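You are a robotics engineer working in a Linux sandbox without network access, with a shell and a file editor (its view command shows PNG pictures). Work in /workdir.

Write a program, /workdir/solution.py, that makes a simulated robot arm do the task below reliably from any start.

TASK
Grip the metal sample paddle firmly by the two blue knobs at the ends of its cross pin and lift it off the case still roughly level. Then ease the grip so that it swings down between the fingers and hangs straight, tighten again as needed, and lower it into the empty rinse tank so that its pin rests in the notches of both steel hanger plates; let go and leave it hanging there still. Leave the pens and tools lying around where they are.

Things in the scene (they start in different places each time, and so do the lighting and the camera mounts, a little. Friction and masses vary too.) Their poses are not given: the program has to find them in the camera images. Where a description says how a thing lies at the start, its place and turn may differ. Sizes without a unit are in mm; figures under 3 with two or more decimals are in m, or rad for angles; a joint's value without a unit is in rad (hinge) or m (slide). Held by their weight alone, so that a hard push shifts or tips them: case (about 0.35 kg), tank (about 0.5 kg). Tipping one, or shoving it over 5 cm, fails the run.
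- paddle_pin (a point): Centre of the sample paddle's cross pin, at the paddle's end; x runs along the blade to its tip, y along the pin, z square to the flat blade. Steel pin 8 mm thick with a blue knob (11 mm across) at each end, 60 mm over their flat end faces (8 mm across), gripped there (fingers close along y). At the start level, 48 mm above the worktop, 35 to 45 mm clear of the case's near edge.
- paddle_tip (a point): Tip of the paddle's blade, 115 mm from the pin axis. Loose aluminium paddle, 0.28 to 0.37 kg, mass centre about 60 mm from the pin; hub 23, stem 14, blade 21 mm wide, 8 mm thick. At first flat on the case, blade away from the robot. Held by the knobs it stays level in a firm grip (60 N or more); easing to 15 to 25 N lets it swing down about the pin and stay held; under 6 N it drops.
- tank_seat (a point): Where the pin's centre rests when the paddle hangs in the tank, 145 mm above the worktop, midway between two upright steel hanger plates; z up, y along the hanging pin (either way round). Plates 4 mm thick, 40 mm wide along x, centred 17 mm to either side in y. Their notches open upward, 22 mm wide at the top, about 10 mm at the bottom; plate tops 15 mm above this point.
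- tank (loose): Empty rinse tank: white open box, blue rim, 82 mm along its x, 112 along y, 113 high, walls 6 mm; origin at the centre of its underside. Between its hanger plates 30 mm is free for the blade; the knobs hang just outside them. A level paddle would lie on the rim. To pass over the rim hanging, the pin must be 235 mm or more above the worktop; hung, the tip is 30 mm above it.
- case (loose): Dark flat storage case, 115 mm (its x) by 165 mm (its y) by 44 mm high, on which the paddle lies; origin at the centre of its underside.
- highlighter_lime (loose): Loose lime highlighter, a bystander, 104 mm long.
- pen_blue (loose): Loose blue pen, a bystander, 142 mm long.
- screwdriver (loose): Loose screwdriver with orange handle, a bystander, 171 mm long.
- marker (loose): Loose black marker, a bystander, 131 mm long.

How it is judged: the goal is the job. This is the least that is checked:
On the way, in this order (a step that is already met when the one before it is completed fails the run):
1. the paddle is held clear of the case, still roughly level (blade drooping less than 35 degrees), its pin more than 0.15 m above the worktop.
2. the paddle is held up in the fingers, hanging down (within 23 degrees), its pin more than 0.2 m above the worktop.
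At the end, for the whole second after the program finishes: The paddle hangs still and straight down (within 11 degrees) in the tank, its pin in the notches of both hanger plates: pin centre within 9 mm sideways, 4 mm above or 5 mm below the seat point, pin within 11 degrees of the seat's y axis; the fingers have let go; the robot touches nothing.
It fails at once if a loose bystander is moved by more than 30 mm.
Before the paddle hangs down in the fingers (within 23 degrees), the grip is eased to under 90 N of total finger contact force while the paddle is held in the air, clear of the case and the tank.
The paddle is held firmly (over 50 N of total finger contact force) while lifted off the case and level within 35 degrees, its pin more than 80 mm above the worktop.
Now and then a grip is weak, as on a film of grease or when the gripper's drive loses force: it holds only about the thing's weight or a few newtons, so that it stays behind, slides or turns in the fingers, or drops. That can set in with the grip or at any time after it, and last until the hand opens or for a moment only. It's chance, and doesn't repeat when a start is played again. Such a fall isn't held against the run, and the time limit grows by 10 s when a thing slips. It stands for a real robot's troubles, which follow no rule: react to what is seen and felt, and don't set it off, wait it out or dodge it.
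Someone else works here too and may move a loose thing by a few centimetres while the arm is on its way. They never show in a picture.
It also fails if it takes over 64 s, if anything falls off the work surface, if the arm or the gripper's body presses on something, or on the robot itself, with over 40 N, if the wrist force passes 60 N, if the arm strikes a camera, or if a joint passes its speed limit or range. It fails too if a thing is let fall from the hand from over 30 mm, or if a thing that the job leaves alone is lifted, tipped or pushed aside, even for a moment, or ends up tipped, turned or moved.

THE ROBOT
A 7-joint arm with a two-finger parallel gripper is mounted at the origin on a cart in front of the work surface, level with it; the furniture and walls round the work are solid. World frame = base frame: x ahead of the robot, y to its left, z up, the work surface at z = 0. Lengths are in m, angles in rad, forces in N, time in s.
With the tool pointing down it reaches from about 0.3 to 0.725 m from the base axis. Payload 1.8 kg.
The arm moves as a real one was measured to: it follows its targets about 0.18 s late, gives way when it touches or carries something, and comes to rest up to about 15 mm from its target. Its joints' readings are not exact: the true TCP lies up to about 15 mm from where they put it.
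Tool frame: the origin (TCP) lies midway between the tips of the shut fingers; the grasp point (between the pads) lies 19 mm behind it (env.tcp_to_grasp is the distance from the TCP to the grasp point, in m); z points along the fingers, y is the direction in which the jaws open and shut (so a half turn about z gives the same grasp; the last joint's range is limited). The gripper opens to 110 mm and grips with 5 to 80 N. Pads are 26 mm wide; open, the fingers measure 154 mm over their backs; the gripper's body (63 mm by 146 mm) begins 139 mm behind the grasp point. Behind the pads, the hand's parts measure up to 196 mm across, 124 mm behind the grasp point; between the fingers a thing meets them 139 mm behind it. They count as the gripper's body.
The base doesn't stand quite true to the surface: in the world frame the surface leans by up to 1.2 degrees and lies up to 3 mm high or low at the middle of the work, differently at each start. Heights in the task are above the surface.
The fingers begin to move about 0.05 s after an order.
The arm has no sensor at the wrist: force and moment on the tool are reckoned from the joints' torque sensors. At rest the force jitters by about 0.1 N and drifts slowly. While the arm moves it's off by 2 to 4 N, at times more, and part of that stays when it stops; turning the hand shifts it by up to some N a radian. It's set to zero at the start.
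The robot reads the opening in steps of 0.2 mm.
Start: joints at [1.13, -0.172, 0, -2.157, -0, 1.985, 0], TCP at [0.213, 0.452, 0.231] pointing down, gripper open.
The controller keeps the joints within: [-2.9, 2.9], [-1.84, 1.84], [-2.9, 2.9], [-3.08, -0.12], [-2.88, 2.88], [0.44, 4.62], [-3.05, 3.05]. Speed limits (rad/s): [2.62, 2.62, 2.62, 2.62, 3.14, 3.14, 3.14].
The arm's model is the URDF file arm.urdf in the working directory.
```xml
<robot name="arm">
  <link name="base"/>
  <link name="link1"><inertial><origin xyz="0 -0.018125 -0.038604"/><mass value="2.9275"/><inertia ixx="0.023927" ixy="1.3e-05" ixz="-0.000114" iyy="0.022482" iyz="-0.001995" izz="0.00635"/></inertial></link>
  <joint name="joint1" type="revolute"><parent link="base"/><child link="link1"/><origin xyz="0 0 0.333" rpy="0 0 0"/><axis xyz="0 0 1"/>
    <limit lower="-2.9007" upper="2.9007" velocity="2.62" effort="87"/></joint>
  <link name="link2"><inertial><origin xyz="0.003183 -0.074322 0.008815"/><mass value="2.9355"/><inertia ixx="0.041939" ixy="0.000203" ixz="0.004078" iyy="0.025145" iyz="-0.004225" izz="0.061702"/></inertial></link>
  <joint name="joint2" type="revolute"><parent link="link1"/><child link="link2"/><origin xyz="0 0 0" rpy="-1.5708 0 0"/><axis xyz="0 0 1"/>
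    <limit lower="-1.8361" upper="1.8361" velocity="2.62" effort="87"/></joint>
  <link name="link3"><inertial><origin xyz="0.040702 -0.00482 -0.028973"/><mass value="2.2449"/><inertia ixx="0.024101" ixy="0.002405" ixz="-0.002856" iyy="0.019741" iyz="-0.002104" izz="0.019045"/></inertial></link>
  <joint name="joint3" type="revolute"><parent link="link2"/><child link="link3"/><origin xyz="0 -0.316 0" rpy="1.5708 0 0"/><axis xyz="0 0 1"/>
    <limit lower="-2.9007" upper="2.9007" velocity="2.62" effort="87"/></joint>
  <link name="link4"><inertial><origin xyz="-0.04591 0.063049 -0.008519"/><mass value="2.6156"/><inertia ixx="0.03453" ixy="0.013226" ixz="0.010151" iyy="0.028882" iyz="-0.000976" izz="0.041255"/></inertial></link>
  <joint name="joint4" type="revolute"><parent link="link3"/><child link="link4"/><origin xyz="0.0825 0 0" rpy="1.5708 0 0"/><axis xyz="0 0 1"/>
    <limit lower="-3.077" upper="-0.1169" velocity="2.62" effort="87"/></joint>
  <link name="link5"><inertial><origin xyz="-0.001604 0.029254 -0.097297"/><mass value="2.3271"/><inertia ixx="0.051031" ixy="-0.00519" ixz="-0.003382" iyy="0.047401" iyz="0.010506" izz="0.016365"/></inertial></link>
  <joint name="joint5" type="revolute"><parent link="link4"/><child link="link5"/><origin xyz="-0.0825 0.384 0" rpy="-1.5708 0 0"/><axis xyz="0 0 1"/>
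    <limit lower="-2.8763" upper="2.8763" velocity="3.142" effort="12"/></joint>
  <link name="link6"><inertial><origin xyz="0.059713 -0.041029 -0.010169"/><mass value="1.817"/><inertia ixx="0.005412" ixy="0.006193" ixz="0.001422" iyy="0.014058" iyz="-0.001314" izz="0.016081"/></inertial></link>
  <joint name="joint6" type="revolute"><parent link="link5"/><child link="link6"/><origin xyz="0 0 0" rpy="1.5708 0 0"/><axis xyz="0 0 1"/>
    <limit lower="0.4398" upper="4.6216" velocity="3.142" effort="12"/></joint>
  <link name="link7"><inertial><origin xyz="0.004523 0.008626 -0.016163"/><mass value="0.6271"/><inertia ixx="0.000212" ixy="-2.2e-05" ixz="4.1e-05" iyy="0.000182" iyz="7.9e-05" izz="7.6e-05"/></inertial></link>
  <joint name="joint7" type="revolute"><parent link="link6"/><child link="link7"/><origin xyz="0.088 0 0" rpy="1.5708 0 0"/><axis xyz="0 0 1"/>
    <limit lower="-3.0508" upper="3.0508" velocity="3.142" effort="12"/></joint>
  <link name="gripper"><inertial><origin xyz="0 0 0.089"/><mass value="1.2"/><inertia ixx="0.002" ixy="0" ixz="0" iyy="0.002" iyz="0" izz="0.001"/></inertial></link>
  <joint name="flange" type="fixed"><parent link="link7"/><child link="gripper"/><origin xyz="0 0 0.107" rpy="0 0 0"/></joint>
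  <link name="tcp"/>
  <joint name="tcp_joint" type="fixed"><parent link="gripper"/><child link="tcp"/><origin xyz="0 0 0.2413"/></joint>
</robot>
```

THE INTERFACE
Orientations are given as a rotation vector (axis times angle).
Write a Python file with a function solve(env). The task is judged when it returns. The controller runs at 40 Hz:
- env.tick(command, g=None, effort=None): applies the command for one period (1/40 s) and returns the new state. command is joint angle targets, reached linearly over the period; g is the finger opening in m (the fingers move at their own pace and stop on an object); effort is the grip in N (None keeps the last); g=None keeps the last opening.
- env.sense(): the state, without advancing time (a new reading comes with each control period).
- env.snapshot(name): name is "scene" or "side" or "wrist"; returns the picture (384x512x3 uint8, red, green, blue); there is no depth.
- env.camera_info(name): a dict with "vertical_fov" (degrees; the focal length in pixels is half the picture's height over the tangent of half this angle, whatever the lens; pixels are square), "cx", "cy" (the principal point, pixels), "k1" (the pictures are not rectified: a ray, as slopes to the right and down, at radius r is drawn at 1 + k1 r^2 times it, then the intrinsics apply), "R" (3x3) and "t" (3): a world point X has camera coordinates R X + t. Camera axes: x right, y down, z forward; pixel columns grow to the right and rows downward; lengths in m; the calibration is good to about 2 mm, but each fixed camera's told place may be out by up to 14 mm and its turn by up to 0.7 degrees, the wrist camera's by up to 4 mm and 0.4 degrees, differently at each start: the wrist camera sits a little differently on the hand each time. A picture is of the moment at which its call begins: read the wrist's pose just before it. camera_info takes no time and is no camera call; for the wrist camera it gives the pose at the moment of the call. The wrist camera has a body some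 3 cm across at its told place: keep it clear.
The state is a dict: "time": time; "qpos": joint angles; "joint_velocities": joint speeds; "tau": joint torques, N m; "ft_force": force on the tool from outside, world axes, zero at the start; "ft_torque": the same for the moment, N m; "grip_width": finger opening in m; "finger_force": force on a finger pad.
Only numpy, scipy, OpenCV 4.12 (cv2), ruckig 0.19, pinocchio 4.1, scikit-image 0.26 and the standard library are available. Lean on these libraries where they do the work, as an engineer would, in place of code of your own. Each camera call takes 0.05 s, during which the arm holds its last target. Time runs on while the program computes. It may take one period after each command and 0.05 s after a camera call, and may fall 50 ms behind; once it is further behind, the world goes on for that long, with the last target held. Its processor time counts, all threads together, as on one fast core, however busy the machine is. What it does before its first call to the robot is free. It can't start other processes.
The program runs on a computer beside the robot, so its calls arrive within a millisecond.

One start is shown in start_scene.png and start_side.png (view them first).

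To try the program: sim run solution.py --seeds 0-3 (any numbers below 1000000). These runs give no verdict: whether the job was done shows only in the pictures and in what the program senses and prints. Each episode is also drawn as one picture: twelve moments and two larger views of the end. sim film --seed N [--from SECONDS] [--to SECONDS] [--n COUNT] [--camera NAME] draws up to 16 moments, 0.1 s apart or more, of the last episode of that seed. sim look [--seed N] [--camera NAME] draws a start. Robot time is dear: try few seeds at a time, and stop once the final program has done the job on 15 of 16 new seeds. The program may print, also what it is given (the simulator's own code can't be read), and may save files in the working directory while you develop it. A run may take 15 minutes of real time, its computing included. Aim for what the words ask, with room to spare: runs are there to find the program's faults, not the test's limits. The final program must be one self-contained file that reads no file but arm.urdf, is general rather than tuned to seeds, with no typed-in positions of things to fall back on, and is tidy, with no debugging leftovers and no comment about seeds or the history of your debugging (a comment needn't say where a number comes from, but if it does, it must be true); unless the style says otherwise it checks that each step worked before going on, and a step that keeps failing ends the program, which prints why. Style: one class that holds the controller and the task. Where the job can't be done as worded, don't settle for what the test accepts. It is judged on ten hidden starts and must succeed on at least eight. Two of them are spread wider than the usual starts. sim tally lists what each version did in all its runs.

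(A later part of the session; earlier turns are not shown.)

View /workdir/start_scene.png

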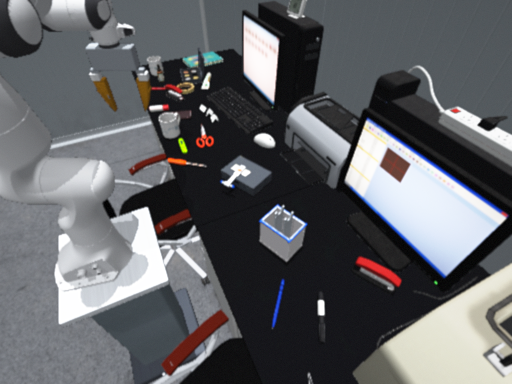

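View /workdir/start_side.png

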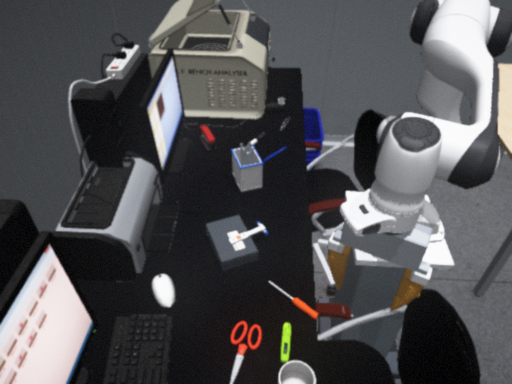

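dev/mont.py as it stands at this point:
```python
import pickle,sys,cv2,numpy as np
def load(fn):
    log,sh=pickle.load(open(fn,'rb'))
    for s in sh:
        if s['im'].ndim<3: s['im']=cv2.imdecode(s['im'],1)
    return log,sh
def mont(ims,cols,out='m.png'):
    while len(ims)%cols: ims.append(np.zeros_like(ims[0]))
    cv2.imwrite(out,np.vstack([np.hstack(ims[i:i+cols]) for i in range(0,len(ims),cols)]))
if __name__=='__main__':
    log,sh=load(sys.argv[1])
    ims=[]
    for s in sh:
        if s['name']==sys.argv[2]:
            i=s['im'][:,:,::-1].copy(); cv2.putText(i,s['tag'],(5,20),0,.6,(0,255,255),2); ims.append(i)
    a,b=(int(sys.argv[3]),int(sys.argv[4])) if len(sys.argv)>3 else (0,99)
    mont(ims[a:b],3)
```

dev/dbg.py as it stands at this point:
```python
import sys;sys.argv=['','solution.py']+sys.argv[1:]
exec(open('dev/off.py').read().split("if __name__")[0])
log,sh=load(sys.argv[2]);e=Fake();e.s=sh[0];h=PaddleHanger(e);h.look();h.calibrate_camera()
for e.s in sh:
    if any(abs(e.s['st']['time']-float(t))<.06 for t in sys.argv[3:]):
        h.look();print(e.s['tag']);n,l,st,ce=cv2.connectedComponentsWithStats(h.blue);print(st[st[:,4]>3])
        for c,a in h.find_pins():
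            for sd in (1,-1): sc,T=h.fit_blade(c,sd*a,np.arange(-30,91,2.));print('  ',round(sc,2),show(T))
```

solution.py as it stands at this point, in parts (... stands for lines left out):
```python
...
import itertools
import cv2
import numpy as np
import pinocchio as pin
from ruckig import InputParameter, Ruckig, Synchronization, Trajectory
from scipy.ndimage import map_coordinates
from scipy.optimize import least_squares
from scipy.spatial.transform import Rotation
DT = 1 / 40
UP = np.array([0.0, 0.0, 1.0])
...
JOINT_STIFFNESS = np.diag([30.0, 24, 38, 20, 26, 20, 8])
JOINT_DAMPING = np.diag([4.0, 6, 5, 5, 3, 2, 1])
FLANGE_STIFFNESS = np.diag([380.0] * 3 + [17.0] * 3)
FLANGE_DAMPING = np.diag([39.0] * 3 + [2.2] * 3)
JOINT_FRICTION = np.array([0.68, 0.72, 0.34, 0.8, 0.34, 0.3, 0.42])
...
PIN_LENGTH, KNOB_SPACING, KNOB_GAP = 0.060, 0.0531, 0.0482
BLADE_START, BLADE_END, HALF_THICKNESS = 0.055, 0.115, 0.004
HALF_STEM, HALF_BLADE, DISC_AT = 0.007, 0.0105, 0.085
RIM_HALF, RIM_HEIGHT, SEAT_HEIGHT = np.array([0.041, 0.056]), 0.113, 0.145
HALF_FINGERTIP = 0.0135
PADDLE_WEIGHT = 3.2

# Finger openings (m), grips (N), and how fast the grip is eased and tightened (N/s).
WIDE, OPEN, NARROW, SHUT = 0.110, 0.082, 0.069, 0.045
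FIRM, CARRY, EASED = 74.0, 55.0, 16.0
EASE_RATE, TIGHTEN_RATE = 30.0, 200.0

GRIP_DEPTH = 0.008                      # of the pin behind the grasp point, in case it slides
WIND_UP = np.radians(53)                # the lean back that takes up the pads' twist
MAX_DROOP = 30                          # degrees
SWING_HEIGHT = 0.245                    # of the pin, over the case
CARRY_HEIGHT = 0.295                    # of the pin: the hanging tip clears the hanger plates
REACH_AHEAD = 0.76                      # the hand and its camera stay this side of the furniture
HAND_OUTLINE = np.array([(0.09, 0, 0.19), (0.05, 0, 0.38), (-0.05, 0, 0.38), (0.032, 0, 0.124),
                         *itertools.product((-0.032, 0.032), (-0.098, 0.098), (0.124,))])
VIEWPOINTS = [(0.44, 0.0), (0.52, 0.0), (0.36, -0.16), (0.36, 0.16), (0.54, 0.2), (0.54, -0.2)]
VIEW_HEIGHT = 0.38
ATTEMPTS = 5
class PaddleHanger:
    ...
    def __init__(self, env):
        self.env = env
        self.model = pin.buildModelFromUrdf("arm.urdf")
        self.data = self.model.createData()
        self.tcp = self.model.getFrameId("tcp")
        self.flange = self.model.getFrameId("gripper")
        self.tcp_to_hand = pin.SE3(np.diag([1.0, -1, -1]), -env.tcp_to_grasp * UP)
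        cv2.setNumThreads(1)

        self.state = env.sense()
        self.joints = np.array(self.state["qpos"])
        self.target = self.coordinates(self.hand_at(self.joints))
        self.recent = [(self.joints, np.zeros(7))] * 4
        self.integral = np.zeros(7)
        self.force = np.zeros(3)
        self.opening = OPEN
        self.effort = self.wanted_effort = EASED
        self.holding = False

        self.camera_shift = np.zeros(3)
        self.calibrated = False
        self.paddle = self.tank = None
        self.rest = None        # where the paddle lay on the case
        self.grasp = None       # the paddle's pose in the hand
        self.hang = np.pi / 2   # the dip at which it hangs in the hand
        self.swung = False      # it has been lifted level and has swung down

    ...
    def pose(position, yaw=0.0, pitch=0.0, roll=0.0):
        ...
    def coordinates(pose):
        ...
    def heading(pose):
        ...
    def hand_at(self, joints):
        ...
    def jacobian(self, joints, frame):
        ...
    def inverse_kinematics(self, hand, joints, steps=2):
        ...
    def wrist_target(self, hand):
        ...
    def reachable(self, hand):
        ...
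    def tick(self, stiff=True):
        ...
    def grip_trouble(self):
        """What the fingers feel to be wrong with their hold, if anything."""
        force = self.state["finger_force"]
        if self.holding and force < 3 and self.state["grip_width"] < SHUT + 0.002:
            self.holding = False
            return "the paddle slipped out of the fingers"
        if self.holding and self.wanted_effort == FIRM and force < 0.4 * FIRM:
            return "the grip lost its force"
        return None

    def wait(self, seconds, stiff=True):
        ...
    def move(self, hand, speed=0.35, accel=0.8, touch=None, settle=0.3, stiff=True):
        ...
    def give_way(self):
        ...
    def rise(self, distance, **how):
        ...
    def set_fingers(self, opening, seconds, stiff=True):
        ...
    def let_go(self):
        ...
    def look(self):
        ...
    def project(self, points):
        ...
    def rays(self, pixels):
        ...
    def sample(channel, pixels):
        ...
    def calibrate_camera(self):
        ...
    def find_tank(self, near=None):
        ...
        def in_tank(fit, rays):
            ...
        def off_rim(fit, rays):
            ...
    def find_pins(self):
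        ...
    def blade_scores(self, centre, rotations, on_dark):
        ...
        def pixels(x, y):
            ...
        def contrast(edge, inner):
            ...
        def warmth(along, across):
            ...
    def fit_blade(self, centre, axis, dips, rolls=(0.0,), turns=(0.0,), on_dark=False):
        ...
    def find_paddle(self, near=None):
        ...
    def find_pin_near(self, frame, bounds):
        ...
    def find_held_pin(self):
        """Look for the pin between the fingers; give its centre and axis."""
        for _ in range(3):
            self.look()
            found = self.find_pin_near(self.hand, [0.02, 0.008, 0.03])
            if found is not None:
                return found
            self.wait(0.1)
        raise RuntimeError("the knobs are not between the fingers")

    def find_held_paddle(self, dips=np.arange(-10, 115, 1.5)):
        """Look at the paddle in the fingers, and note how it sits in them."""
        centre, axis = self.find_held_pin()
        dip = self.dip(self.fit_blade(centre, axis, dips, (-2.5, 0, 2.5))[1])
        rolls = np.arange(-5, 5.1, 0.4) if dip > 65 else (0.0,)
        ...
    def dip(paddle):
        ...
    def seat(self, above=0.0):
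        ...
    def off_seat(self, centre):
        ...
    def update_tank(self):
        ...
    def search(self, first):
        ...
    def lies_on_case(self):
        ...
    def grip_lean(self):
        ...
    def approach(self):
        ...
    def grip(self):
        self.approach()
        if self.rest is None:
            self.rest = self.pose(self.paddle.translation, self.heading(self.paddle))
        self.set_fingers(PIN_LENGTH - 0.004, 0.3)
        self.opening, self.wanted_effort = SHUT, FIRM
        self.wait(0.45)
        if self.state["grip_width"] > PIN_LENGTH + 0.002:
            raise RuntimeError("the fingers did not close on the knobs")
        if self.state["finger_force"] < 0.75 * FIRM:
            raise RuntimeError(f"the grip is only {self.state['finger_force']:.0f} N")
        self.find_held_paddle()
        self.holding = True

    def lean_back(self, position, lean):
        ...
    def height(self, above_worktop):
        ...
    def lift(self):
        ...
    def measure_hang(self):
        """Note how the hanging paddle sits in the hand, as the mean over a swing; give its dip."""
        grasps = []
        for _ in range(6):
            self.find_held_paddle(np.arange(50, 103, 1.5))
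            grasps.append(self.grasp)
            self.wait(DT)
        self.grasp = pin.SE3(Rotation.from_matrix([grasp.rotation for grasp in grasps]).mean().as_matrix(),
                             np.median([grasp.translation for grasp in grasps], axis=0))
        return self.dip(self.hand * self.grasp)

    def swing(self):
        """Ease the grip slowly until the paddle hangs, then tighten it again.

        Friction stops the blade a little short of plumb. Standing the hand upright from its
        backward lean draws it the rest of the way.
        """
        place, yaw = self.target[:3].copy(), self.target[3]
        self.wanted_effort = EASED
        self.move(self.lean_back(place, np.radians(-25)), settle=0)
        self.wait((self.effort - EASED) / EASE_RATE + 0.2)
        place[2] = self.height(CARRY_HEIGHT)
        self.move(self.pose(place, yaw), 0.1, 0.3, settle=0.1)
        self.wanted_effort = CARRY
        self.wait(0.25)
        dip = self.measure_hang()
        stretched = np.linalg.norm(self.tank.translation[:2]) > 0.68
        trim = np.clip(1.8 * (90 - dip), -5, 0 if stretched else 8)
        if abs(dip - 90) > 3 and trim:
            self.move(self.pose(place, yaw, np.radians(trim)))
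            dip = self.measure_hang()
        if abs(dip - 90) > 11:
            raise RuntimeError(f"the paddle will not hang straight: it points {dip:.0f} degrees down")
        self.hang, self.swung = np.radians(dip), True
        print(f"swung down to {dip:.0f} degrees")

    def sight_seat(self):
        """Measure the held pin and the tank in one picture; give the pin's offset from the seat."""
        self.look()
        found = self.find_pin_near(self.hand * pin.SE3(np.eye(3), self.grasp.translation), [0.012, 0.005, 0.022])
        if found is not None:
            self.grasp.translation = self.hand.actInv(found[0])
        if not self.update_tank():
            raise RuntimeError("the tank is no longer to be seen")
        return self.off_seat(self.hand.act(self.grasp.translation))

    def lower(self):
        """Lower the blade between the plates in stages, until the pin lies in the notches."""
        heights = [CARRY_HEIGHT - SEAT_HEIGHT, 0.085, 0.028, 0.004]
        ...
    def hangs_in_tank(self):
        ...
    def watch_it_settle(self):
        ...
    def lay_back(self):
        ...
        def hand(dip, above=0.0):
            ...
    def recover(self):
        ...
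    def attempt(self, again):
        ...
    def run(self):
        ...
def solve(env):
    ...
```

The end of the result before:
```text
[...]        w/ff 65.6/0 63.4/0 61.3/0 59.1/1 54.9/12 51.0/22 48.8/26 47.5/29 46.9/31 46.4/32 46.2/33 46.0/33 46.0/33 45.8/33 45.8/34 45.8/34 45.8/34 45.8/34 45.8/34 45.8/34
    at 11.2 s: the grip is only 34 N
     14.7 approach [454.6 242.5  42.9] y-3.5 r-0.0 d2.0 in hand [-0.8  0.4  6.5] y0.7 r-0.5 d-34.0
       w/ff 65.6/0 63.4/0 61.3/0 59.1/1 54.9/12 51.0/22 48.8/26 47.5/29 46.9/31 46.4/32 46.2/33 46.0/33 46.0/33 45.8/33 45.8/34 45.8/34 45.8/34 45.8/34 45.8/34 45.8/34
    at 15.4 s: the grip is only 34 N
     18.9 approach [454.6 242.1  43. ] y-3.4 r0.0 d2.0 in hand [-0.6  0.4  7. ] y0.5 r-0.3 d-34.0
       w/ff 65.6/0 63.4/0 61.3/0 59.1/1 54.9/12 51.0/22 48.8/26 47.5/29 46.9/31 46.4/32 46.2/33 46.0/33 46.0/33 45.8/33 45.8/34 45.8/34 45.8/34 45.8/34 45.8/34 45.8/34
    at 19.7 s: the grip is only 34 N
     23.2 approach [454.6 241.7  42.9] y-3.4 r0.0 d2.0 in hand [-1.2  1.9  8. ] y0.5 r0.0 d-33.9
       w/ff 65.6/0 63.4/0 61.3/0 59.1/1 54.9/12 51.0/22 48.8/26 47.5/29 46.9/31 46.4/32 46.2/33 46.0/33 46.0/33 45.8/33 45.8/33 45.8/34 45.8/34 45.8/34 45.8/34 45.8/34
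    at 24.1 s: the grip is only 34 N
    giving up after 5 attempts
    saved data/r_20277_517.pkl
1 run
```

```bash
cd /workdir; python3 - <<'E'
import sys;sys.path.insert(0,'dev')
from mont import *
def crop(s,box=(186,150,316,260),k=4):
    i=cv2.resize(s['im'][box[1]:box[3],box[0]:box[2],::-1],None,fx=k,fy=k,interpolation=cv2.INTER_NEAREST);cv2.putText(i,s['tag'][-12:]+' w%.1f'%(s['st']['grip_width']*1e3),(3,14),0,.5,(0,0,255),2);return i
log,sh=load('data/r_20194_517.pkl');ims=[crop(s) for s in sh if 18.5<s['st']['time']<23.3]
log,sh=load('data/r_20231_517.pkl');ims+=[crop(s) for s in sh if 21<s['st']['time']<26.3]
mont(ims,3)
E
python3 dev/dbg.py data/r_20194_517.pkl 23.1 23.2 23.3; sim film --seed 11 --from 6.6 --to 7.0 --n 4 --camera wrist | tee /tmp/o; cp $(sed 's/picture: //' /tmp/o) m2.png
```

View /workdir/m.png

View /workdir/m2.png

```text
find_held_paddle 23.2
[[     0      0    512    384 196167]
 [   508     49      4      3      8]
 [   211    223      3     10     15]
 [   495    231     17     35    152]
 [   272    242      2      5      8]
 [    92    248      2      3      4]
 [   475    285     32     41    249]]
find_held_paddle 23.3
[[     0      0    512    384 196155]
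 [   508     49      4      3      8]
 [   211    223      3     10     15]
 [   496    231     16     35    158]
 [   272    242      2      5      8]
 [    92    248      3      3      5]
 [   475    285     33     41    254]]
picture: /workdir/pics/part_6_11.png
```

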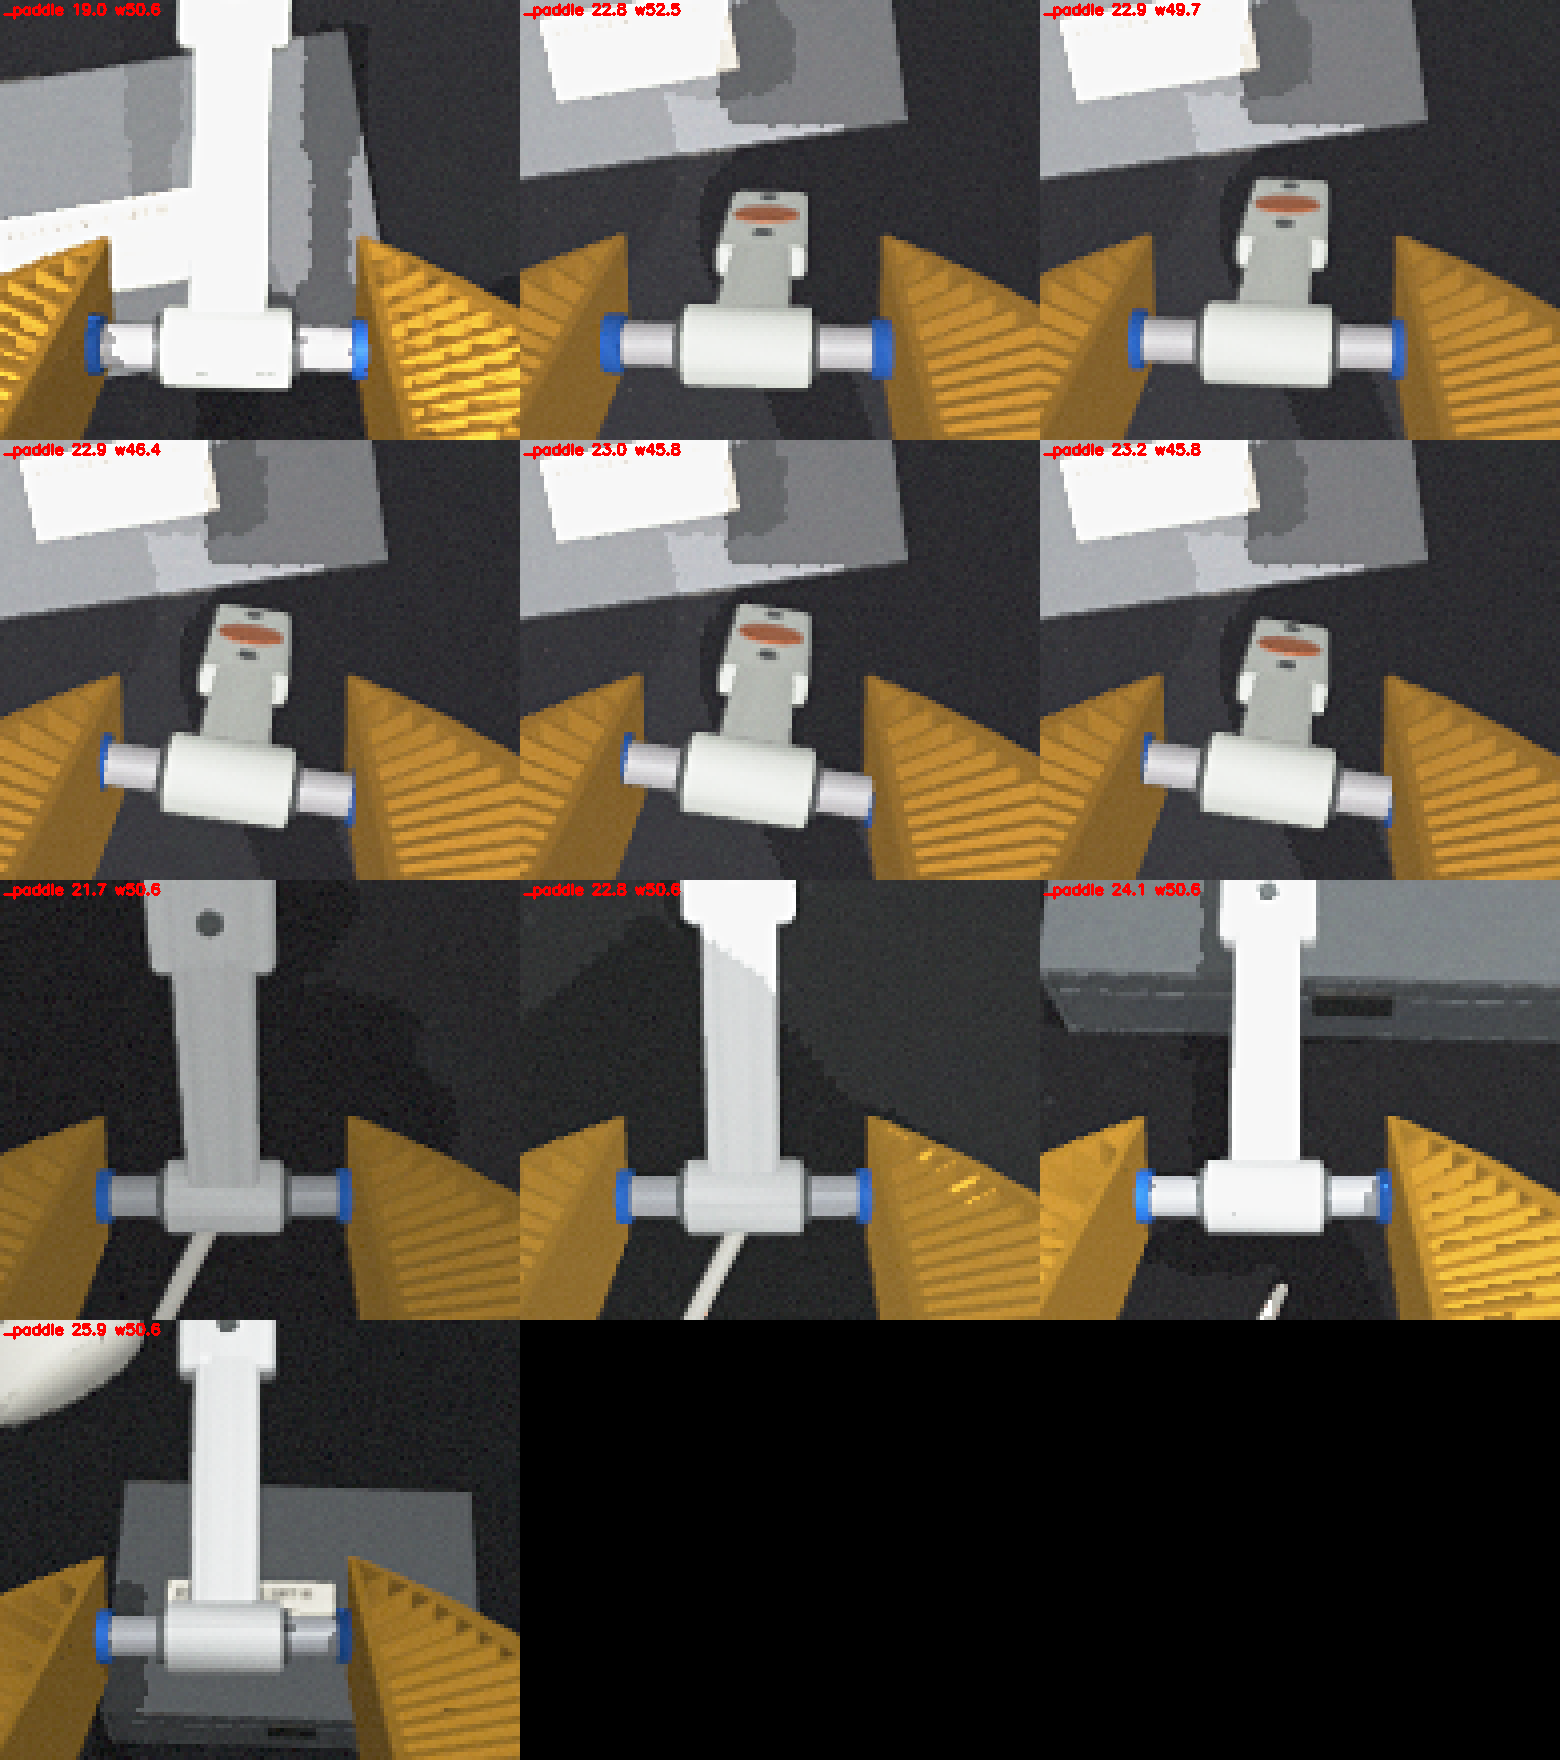

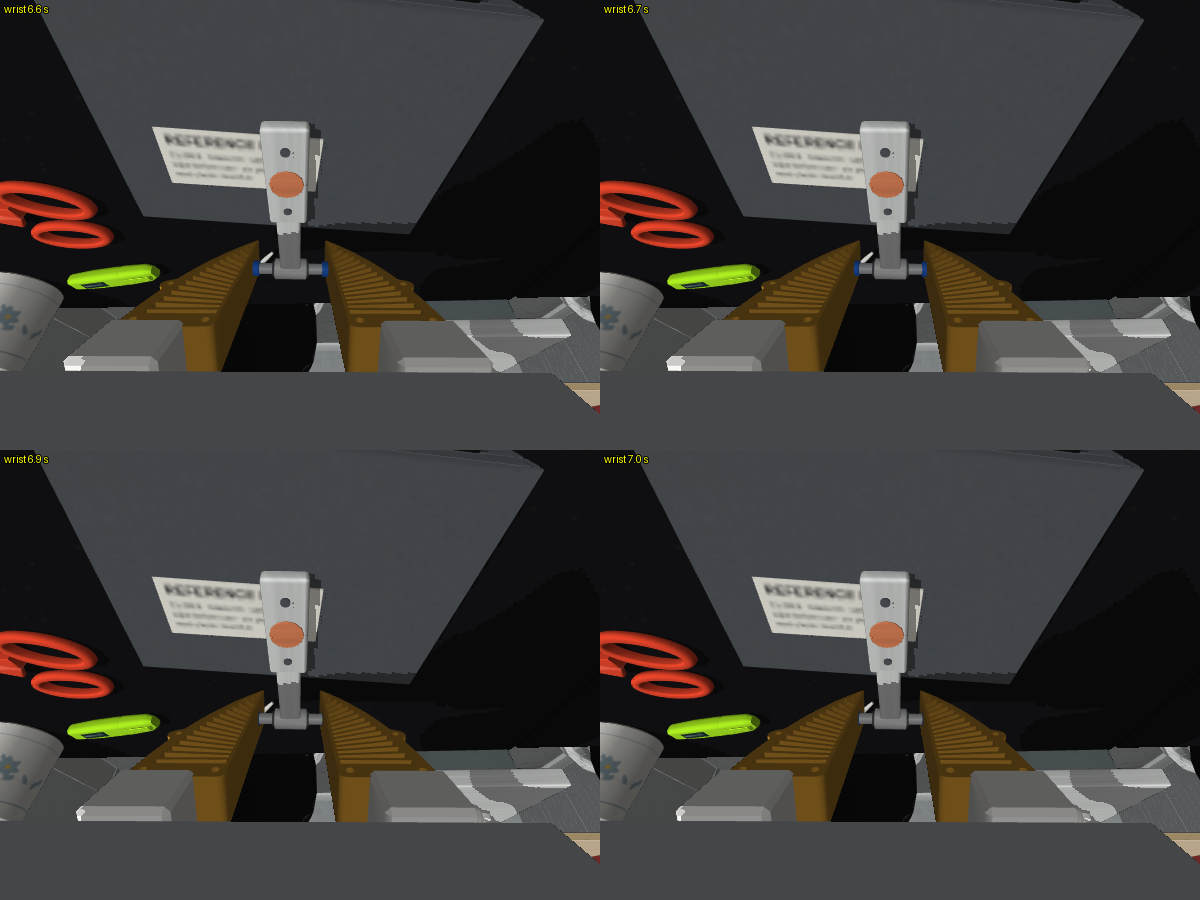

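```bash
cd /workdir; python3 - <<'E'
import sys;sys.path.insert(0,'dev')
from mont import *
def crop(s,box=(196,180,306,260),k=3):
    i=cv2.resize(s['im'][box[1]:box[3],box[0]:box[2],::-1],None,fx=k,fy=k,interpolation=cv2.INTER_NEAREST);cv2.putText(i,s['tag'][-4:]+' w%.1f'%(s['st']['grip_width']*1e3),(3,14),0,.5,(0,0,255),2);return i
log,sh=load('data/r_20194_517.pkl');mont([crop(s) for s in sh if 22.7<s['st']['time']],5)
print(*['%.2f e%.0f %.1f/%.1f |'%(l['time'],l['eff'],l['grip_width']*1e3,l['finger_force']) for l in log if 22.4<l['time']<23.6 or l['time']>25.1])
E
```

View /workdir/m.png

```text
22.43 e16 56.5/16.0 | 22.45 e16 56.5/16.0 | 22.48 e16 56.5/16.0 | 22.50 e16 56.5/16.0 | 22.52 e16 56.5/16.0 | 22.55 e16 56.5/16.0 | 22.57 e21 56.0/21.0 | 22.60 e26 55.6/26.0 | 22.62 e31 54.9/31.0 | 22.65 e36 54.5/36.0 | 22.68 e41 54.1/41.0 | 22.70 e46 53.6/46.0 | 22.73 e51 53.0/51.0 | 22.75 e55 52.5/55.0 | 22.77 e55 52.5/55.0 | 22.80 e55 52.5/55.0 | 22.88 e55 49.7/23.8 | 22.95 e55 46.4/29.5 | 23.02 e55 45.8/30.7 | 23.10 e55 45.8/30.9 | 23.12 e55 45.8/31.0 | 23.15 e55 45.8/31.0 | 23.18 e55 45.8/31.0 | 23.25 e55 45.8/31.0 | 23.27 e55 45.8/31.0 | 23.30 e55 45.8/31.0 | 23.32 e55 45.8/31.0 | 23.40 e55 45.8/31.0 | 23.43 e55 45.8/31.0 | 23.45 e55 45.8/31.0 | 23.48 e55 45.8/31.0 | 23.50 e55 45.8/31.0 | 23.52 e55 45.8/31.0 | 23.55 e55 45.8/31.0 | 23.57 e55 45.8/31.0 | 25.12 e55 45.8/31.0 | 25.15 e55 45.8/31.0 | 25.18 e55 45.8/31.0 | 25.25 e55 45.8/31.0 | 25.27 e55 45.8/31.0 | 25.30 e55 45.8/31.0 | 25.32 e55 45.8/31.0 |
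```

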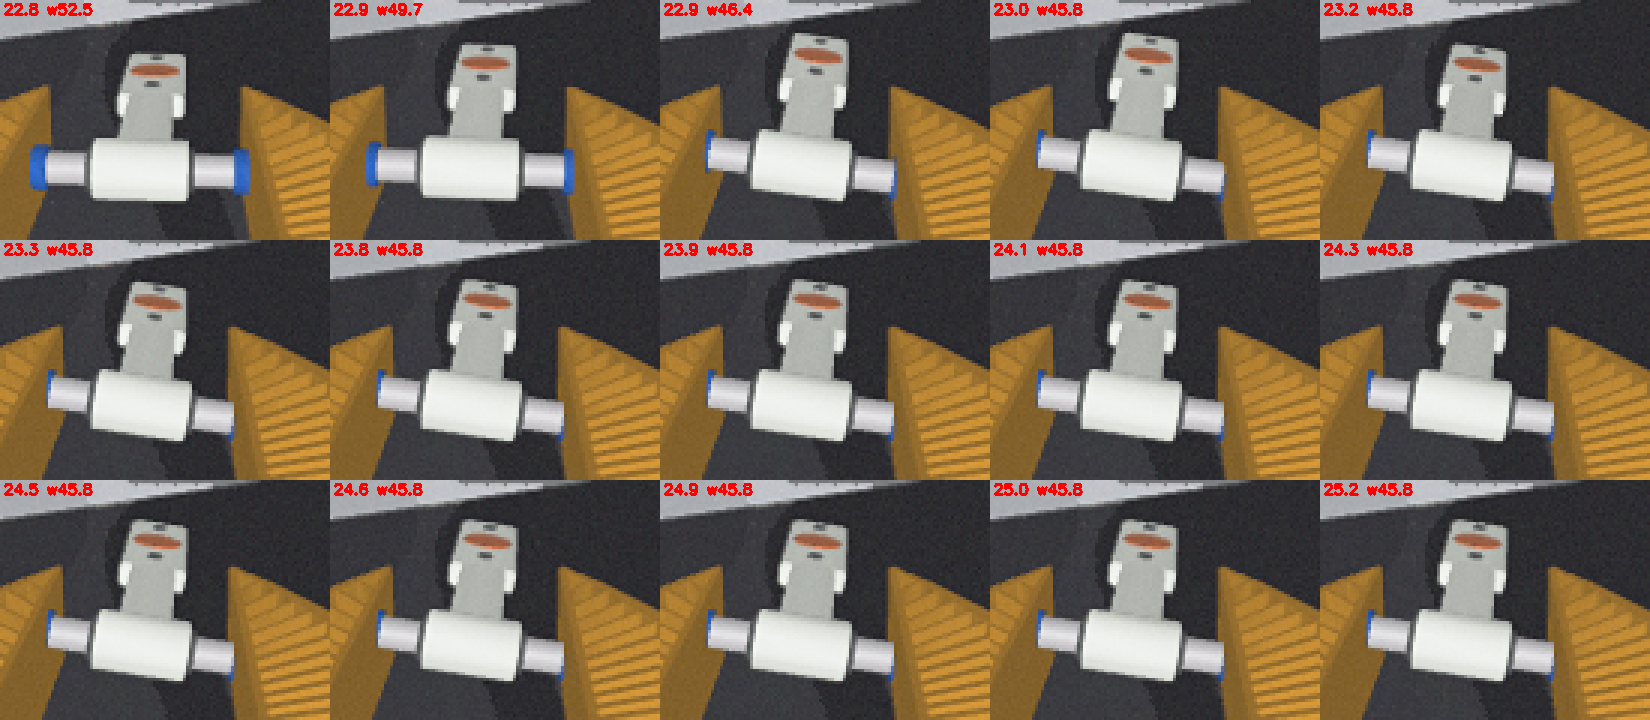

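```bash
cd /workdir; python3 - <<'E'
exec(open('dev/ed.py').read())
rep('''WIDE, OPEN, NARROW, SHUT = 0.110, 0.082, 0.069, 0.045
''','''WIDE, OPEN, NARROW = 0.110, 0.082, 0.069
SHUT, KNOBS_SHOWING = 0.044, 0.049      # the latter keeps yielding pads from swallowing the knobs
''')
rep('''        self.holding = False

        self.camera_shift''','''        self.holding = False
        self.firm_force = 0.0   # what the fingers felt when they had closed
        self.regripped = False

        self.camera_shift''')
rep('< SHUT + 0.002:\n            self.holding','< self.opening + 0.002:\n            self.holding')
rep("force < 0.4 * FIRM:","force < 0.6 * self.firm_force:")
rep('''        for _ in range(3):
            self.look()
''','''        for _ in range(3):
            self.look()
            if self.state["grip_width"] < KNOBS_SHOWING:
                paddle = self.hand * self.grasp
                return paddle.translation, paddle.rotation[:, 1]
''')
rep('''"""Look for the pin between the fingers; give its centre and axis."""''','''"""Centre and axis of the pin between the fingers: as seen, or as last seen if the pads hide the knobs."""''')
rep('''        if self.state["finger_force"] < 0.75 * FIRM:
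            raise RuntimeError(f"the grip is only {self.state['finger_force']:.0f} N")
''','''        self.firm_force = self.state["finger_force"]
        if self.firm_force < 0.75 * FIRM and not self.regripped:    # a second time, the lift will tell
            self.regripped = True
            raise RuntimeError(f"the grip is only {self.firm_force:.0f} N")
        self.grasp = self.hand.actInv(self.paddle)
''')
rep('''        self.grasp = pin.SE3(Rotation.from_matrix([grasp.rotation for grasp in grasps]).mean().as_matrix(),
                             np.median([grasp.translation for grasp in grasps], axis=0))
        return self.dip(self.hand * self.grasp)
''','''        self.grasp = pin.SE3(Rotation.from_matrix([grasp.rotation for grasp in grasps]).mean().as_matrix(),
                             np.median([grasp.translation for grasp in grasps], axis=0))
        self.hang = np.radians(self.dip(self.hand * self.grasp))
        return np.degrees(self.hang)
''')
rep("        self.hang, self.swung = np.radians(dip), True\n","        self.swung = True\n")
rep('''        self.wait((self.effort - EASED) / EASE_RATE + 0.2)
''','''        self.wait((self.effort - EASED) / EASE_RATE + 0.2)
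        self.opening = KNOBS_SHOWING
''')
rep('''        if found is not None:
            self.grasp.translation = self.hand.actInv(found[0])
        if not self.update_tank():
            raise RuntimeError("the tank is no longer to be seen")
''','''        if found is not None:
            centre, axis = self.hand.actInv(found[0]), self.hand.rotation.T @ found[1]
            if np.linalg.norm(centre - self.grasp.translation) > 0.005 or abs(axis @ np.cross(UP, self.grasp.rotation[:, 1])) > 0.035:
                print("the paddle has shifted in the grip")
                self.measure_hang()
            else:
                self.grasp.translation = centre
        if not self.update_tank():
            raise RuntimeError("the tank is no longer to be seen")
''')
save()
E
cat > dev/soft.py <<'E'

# ---- development: measure how a soft grip holds, if one happens ----
def _experiment(s):
    global SHUT
    for shut,eff in ((.044,74),(.047,74),(.0415,74)):
        if s.env.sense()['time']>52: return
        SHUT=shut; s.swung=False; s.regripped=True
        s.grip(); print('EXP shut',shut,'w',s.state['grip_width'],'ff',s.firm_force)
        start=s.target[:3].copy(); lean=s.target[4]-WIND_UP
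        for p in (start+.02*UP,start+.075*UP): s.move(s.lean_back(p,lean),.2,.5,settle=.1)
        s.env.phase='exp'; o=[]
        for k in range(8): o.append(s.dip(s.find_held_paddle())); s.wait(.1)
        print('EXP droops',np.array(o),'ff',s.state['finger_force'])
        s.recover()
_l=PaddleHanger.lift
def _lift(s):
    if s.firm_force<50 and not hasattr(s,'exp'):
        s.exp=1
        try: _l(s); print('SOFT LIFT OK')
        except RuntimeError as e:
            print('SOFT LIFT',e); s.recover(); _experiment(s); raise SystemExit
    else: _l(s)
PaddleHanger.lift=_lift
_r=PaddleHanger.run
def _run(s):
    try:
        _r(s)
        soft=any(l['grip_width']<.0502 and 5<l['finger_force']<45 for l in s.env.log[-400:])
        if soft and not hasattr(s,'exp'):
            print('SOFT at the end'); s.exp=1; s.paddle=s.find_paddle(); s.regripped=True; s.grip(); s.lift(); s.recover(); _experiment(s)
    except SystemExit: pass
PaddleHanger.run=_run
E
cat solution.py dev/trace.py dev/soft.py dev/rec.py > dev/run.py; sim run dev/run.py --seeds 11-16 | grep -v "calibrate\|drawn"
```

```text
seed 11: ran (29.68 s, 1.03 s of it while the program computed)
  peaks (forces smoothed over 0.04 s; joint_speed as a share of its limit): {'wrist_N': 4.62, 'joint_speed': 0.49}
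  printed:
     2.0 search [458.8 240.6  38.7] y-4.0 r0.0 d2.0 T [ 670.  -205.6  122. ] y-17.2 r0.0 d0.0
     2.0 grip_lean 36
     6.2 approach [454.3 243.1  42.7] y-4.0 r0.0 d2.0 in hand [-1.2  0.4  6.7] y0.5 r-0.4 d-33.9
     7.0 grip [-1.9  0.1  4.2] y-1.0 r0.8 d-36.5
     8.8 find_held_paddle droop 4.2 lean -8
     9.8 find_held_paddle droop -5.9 lean -17
     11.3 find_held_paddle droop -4.8 lean -17
    lifted, drooping by -5 degrees
     11.3 lift [-2.1  0.2  4.4] y-0.5 r-0.0 d12.2 lean -17
     15.5 measure_hang [-1.7  0.1  5.6] y-1.3 r-0.4 d87.7 e55
    swung down to 88 degrees
     17.9 sight_seat [  1.5   3.1 157.8] g [-2.1  0.   4.7] T [ 666.7 -207.6  114. ] y-17.4  F [ 1.7  1.  -4.1]
     18.6 sight_seat [  0.7  -0.5 152.4] g [-1.8  0.1  5.4] T [ 666.6 -207.2  112.6] y-17.6  F [-0.9  0.4 -2.5]
     20.1 sight_seat [ 0.1 -1.4 83.7] g [-1.7  0.1  5.4] T [ 666.8 -206.2  114.3] y-17.4  F [-0.9 -1.9 -2.4]
     21.4 sight_seat [ 0.1 -1.1 27.5] g [-2.1  0.   4.8] T [ 666.8 -205.1  113.8] y-17.2  F [-1.5  2.5 -0.7]
     23.0 sight_seat [-0.3 -0.3  0.1] g [-2.3 -0.   4.8] T [ 667.  -204.6  114.1] y-17.4  F [-1.2  1.6  3. ]
     24.9 hangs_in_tank True [array([0.8, 0.1, 2.6])]
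    done at 27.4 s: the paddle hangs still in the tank
    saved data/r_20444_517.pkl
seed 12: ran (36.59 s, 0.32 s of it while the program computed)
  peaks (forces smoothed over 0.04 s; joint_speed as a share of its limit): {'wrist_N': 2.51, 'joint_speed': 0.49}
  printed:
     2.0 search [ 420.8 -282.4   59.5] y-19.4 r0.0 d-2.0 T [613.7 197.5 119.6] y-17.7 r0.0 d0.0
     2.0 grip_lean 36
       w/ff 82.0/0 82.0/0 82.0/0 82.0/0 82.0/0 82.0/0 82.0/0 82.0/0 82.0/0 82.0/0 82.0/0 82.0/0 82.0/0 82.0/0 82.0/0 82.0/0 82.0/0 82.0/0 82.0/0 82.0/0
    at 5.2 s: the paddle is no longer where it was seen
     9.8 search [ 416.3 -288.9   53.6] y-20.1 r0.0 d-2.0 T [613.7 197.5 119.6] y-17.7 r0.0 d0.0
     9.8 grip_lean 36
       w/ff 82.0/0 82.0/0 82.0/0 82.0/0 82.0/0 82.0/0 82.0/0 82.0/0 82.0/0 82.0/0 82.0/0 82.0/0 82.0/0 82.0/0 82.0/0 82.0/0 82.0/0 82.0/0 82.0/0 82.0/0
    at 12.6 s: the paddle is no longer where it was seen
     17.2 search [ 416.1 -288.9   51.7] y-20.3 r-0.0 d-2.0 T [613.7 197.5 119.6] y-17.7 r0.0 d0.0
     17.2 grip_lean 36
       w/ff 82.0/0 82.0/0 82.0/0 82.0/0 82.0/0 82.0/0 82.0/0 82.0/0 82.0/0 82.0/0 82.0/0 82.0/0 82.0/0 82.0/0 82.0/0 82.0/0 82.0/0 82.0/0 82.0/0 82.0/0
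    at 20.1 s: the paddle is no longer where it was seen
     24.6 search [ 416.5 -288.9   54.4] y-20.9 r0.0 d2.0 T [613.7 197.5 119.6] y-17.7 r0.0 d0.0
     24.6 grip_lean 36
       w/ff 82.0/0 82.0/0 82.0/0 82.0/0 82.0/0 82.0/0 82.0/0 82.0/0 82.0/0 82.0/0 82.0/0 82.0/0 82.0/0 82.0/0 82.0/0 82.0/0 82.0/0 82.0/0 82.0/0 82.0/0
    at 27.5 s: the paddle is no longer where it was seen
     32.1 search [ 416. -289.   51.] y-20.4 r0.0 d-2.0 T [613.7 197.5 119.6] y-17.7 r0.0 d0.0
     32.1 grip_lean 36
       w/ff 82.0/0 82.0/0 82.0/0 82.0/0 82.0/0 82.0/0 82.0/0 82.0/0 82.0/0 82.0/0 82.0/0 82.0/0 82.0/0 82.0/0 82.0/0 82.0/0 82.0/0 82.0/0 82.0/0 82.0/0
    at 35.0 s: the paddle is no longer where it was seen
    giving up after 5 attempts
    saved data/r_20444_517.pkl
seed 13: ran (27.29 s, 0.42 s of it while the program computed)
  peaks (forces smoothed over 0.04 s; joint_speed as a share of its limit): {'wrist_N': 4.64, 'joint_speed': 0.49}; upsets: ['tank was moved 32 mm at 17.6 s']
  printed:
     2.0 search [ 531.4 -119.4   53.6] y-31.1 r0.0 d-2.0 T [537.2 191.9 116.9] y-23.2 r0.0 d0.0
     2.0 grip_lean 36
     5.9 approach [ 524.4 -116.9   47.9] y-31.4 r0.0 d2.0 in hand [-0.7  0.2  7.7] y0.1 r-0.1 d-33.9
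     6.7 grip [-1.7  0.3  5.3] y-0.8 r0.5 d-35.0
     8.6 find_held_paddle droop 5.4 lean -8
     9.6 find_held_paddle droop 0.9 lean -15
     11.0 find_held_paddle droop 1.6 lean -17
    lifted, drooping by 2 degrees
     11.0 lift [-1.9  0.3  5.6] y-0.7 r0.0 d18.6 lean -17
     15.2 measure_hang [-2.   0.3  4.7] y-1.0 r-0.8 d89.2 e55
    swung down to 89 degrees
     17.2 sight_seat [  1.5  -3.1 152.1] g [-1.8  0.4  4.8] T [536.9 195.  114.9] y-23.0 r0. F [ 4.6  3.2 -2.6]
     17.9 sight_seat [  5.8  32.  150.3] g [-1.9  0.4  4.7] T [518.9 167.9 114.6] y-22.7 r0. F [ 3.6  2.  -1.8]
     18.8 sight_seat [ -0.   -0.5 150.7] g [-1.9  0.4  4.9] T [519.4 168.3 114.6] y-23.1 r0. F [ 4.4  2.2 -2.7]
     20.3 sight_seat [ 1.6 -0.6 83.5] g [-1.9  0.4  4.9] T [518.6 169.1 115.5] y-23.0 r0. F [ 4.2  2.4 -1.6]
     21.6 sight_seat [ 1.3 -0.6 28.9] g [-2.1  0.4  5. ] T [517.5 170.2 114.2] y-23.0 r0. F [ 4.3  3.6 -0.7]
     23.2 sight_seat [ 0.1  0.2 -1. ] g [-2.1  0.4  5. ] T [517.3 170.2 115.6] y-22.7 r0. F [4.5 2.6 3.7]
     25.1 hangs_in_tank True [array([ 0.7, -0.4, -0. ])]
    done at 25.6 s: the paddle hangs still in the tank
    saved data/r_20444_517.pkl
seed 14: ran (61.13 s, 0.95 s of it while the program computed)
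  peaks (forces smoothed over 0.04 s; joint_speed as a share of its limit): {'wrist_N': 5.67, 'joint_speed': 0.49}
  printed:
     2.0 search [ 546.7 -262.1   65.3] y23.5 r0.0 d10.0 T [653.7  67.8 120.5] y9.9 r0.0 d-0.0
     2.0 grip_lean 24
     6.0 approach [ 541.8 -267.6   53.1] y28.4 r0.0 d6.0 in hand [-0.1  0.6  8.6] y0.4 r-0.2 d-18.0
     6.8 grip [-0.7  0.1  6.9] y-1.6 r0.8 d22.3
     8.9 find_held_paddle droop 9.1 lean -29
     10.0 find_held_paddle droop 5.0 lean -29
     11.3 find_held_paddle droop 7.6 lean -29
    lifted, drooping by 8 degrees
     11.3 lift [-0.9  0.1  6.4] y-1.0 r-0.7 d36.6 lean -29
     15.6 measure_hang [-1.   0.2  5.8] y-1.6 r-2.3 d88.5 e55
    swung down to 88 degrees
     17.6 sight_seat [  0.7  -1.5 152.7] g [-0.6  0.1  4.7] T [652.8  68.2 116.9] y9.4 r0.0  F [-0.5  1.1 -2.7]
     19.0 sight_seat [ 1.1 -0.9 85.8] g [-0.5  0.1  4.6] T [651.7  68.6 115.4] y9.5 r0.0  F [-0.3  0.1 -3.5]
     20.4 sight_seat [ 0.6 -0.3 28.9] g [-0.6  0.1  4.7] T [651.2  68.8 114.2] y9.8 r0.0  F [-1.1  1.1 -3.2]
     21.9 sight_seat [-0.3 -0.6 -0.4] g [-0.9  0.1  4.8] T [651.3  69.5 115.7] y9.6 r0.0  F [-0.7  0.6  2.4]
     23.8 hangs_in_tank True [array([-0. , -0.3, -0.5])]
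    done at 24.6 s: the paddle hangs still in the tank
    SOFT at the end
     23.8 grip_lean 0
     27.5 approach [651.5  69.  148.7] y2.9 r0.0 d90.0 in hand [-0.2  0.6  9.2] y-7.2 r-0.0 d90.0
     28.3 grip [-0.2  0.6  9.2] y-7.2 r-1.4 d88.6
     29.7 lift [-0.2  0.6  9.2] y-7.2 r-1.4 d88.6 lean 0
     31.2 find_held_paddle droop 87.1 lean -0
     36.7 grip_lean 24
     39.4 approach [ 547.1 -265.9   53.2] y28.8 r0.0 d6.0 in hand [0.1 0.6 9.1] y0.1 r-0.0 d-18.0
     40.2 grip [0.1 0.6 9.1] y0.1 r-0.0 d-19.8
    EXP shut 0.044 w 0.044908000000000003 ff 37.469260373491124
    EXP droops [41.  41.  41.4 41.4 41.4 41.4 41.4 41.4] ff 37.30116749648005
     47.8 grip_lean 24
     50.5 approach [ 544.5 -266.3   53.3] y26.8 r0.0 d6.0 in hand [-0.2  0.7  8.6] y0.3 r-0.1 d-18.0
     51.3 grip [-0.2  0.7  8.6] y0.3 r-0.1 d-19.0
    EXP shut 0.047 w 0.047524000000000004 ff 25.774082728894427
    EXP droops [40.6 40.6 40.6 40.6 40.6 40.6 40.6 40.6] ff 25.745634976592555
    saved data/r_20444_517.pkl
seed 15: ran (26.16 s, 0.51 s of it while the program computed)
  peaks (forces smoothed over 0.04 s; joint_speed as a share of its limit): {'wrist_N': 5.15, 'joint_speed': 0.49}
  printed:
     2.0 search [516.6 157.1  50.3] y-10.1 r0.0 d-2.0 T [ 521.6 -156.4  109.9] y-7.7 r0.0 d0.0
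     2.0 grip_lean 30
     5.9 approach [514.2 158.7  48.5] y-9.4 r0.0 d2.0 in hand [-0.8 -0.1  7.1] y-0.8 r0.4 d-27.9
     6.7 grip [-1.1  0.3  6.5] y0.4 r-0.3 d-25.9
     8.4 find_held_paddle droop 7.3 lean -9
     9.4 find_held_paddle droop 9.1 lean -16
     10.8 find_held_paddle droop 11.7 lean -23
    lifted, drooping by 12 degrees
     10.8 lift [-1.2  0.3  6.5] y0.2 r0.1 d34.6 lean -23
     15.0 measure_hang [-1.2  0.3  5.9] y0.8 r1.0 d90.1 e55
    swung down to 90 degrees
     16.9 sight_seat [  0.3   3.1 149.5] g [-1.3  0.3  5.8] T [ 520.3 -157.6  110.5] y-7.0 r F [ 0.1 -2.7 -1.7]
     17.6 sight_seat [  0.6   0.5 149.9] g [-1.3  0.3  5.8] T [ 520.  -157.5  110. ] y-7.1 r F [-0.4 -2.3 -3. ]
     19.0 sight_seat [ 0.4 -0.4 85.8] g [-1.3  0.3  5.8] T [ 520.1 -156.6  108.8] y-7.1 r F [-0.6 -1.4 -2. ]
     20.4 sight_seat [-0.6 -0.7 26. ] g [-1.4  0.3  5.7] T [ 520.7 -156.   110.2] y-7.0 r F [ 0.6 -0.7 -2.3]
     21.6 sight_seat [ 0.1 -0.4  0. ] g [-1.5  0.3  5.6] T [ 520.5 -155.7  109.6] y-7.1 r F [-1.4 -2.   2.5]
     23.5 hangs_in_tank True [array([-0.4, -0.2, -1.7])]
    done at 24.4 s: the paddle hangs still in the tank
    saved data/r_20474_517.pkl
seed 16: ran (32.45 s, 0.57 s of it while the program computed)
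  peaks (forces smoothed over 0.04 s; joint_speed as a share of its limit): {'wrist_N': 12.05, 'joint_speed': 0.49}; upsets: ['tank was moved 20 mm at 17.8 s']
  printed:
     2.0 search [ 400.3 -223.3   54. ] y-30.8 r-0.0 d-2.0 T [648.4 126.3 117.1] y16.1 r0.0 d-0.0
     2.0 grip_lean 36
     6.1 approach [ 395.5 -220.1   52.6] y-31.5 r-0.0 d2.0 in hand [-0.3  0.2  9.1] y-0.1 r0.1 d-33.9
     6.9 grip [-1.2  0.4  6.9] y-1.9 r1.4 d-35.8
     8.7 find_held_paddle droop 5.0 lean -6
     9.8 find_held_paddle droop 4.6 lean -12
     11.1 find_held_paddle droop 6.1 lean -17
    lifted, drooping by 6 degrees
     11.1 lift [-1.3  0.5  7.1] y-1.4 r-0.4 d23.0 lean -17
     15.3 measure_hang [-1.   0.5  7.7] y-1.8 r-1.1 d87.8 e55
    swung down to 88 degrees
     17.6 sight_seat [ -0.6  -1.4 152.2] g [-1.5  0.4  6.4] T [647.6 126.9 114. ] y15.7 r0.0 F [-2.8  0.1 -2.5]
     18.1 sight_seat [-14.5   7.9 127.7] g [-1.2  0.4  7.2] T [667.1 123.1 116.2] y15.8 r0.0 F [-2.9  0.4  6.2]
    the blade is not between the plates
     22.6 measure_hang [-1.6  0.4  6.2] y-1.7 r-0.8 d87.8 e55
    swung down to 88 degrees
     23.4 sight_seat [  0.   -1.5 149.8] g [-1.6  0.4  6.2] T [667.5 122.9 116.3] y15.6 r0.0 F [-1.1 -0.3 -2.9]
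     24.9 sight_seat [ 0.3 -1.1 86.2] g [-1.6  0.4  6.3] T [666.7 123.8 115.5] y15.8 r0.0 F [-3.5  0.4 -3.1]
     26.2 sight_seat [ 0.5 -1.3 27.6] g [-1.6  0.4  6.3] T [666.2 124.4 115.4] y15.8 r0.0 F [-1.9 -0.2 -3.9]
     27.8 sight_seat [ 0.2 -0.7 -0. ] g [-1.3  0.4  7.1] T [666.1 125.  115.9] y15.8 r0.0 F [-3.5 -0.4  1.6]
     29.7 hangs_in_tank True [array([ 0.8, -0.5,  0.9])]
    done at 30.6 s: the paddle hangs still in the tank
    saved data/r_20479_517.pkl
6 run
```

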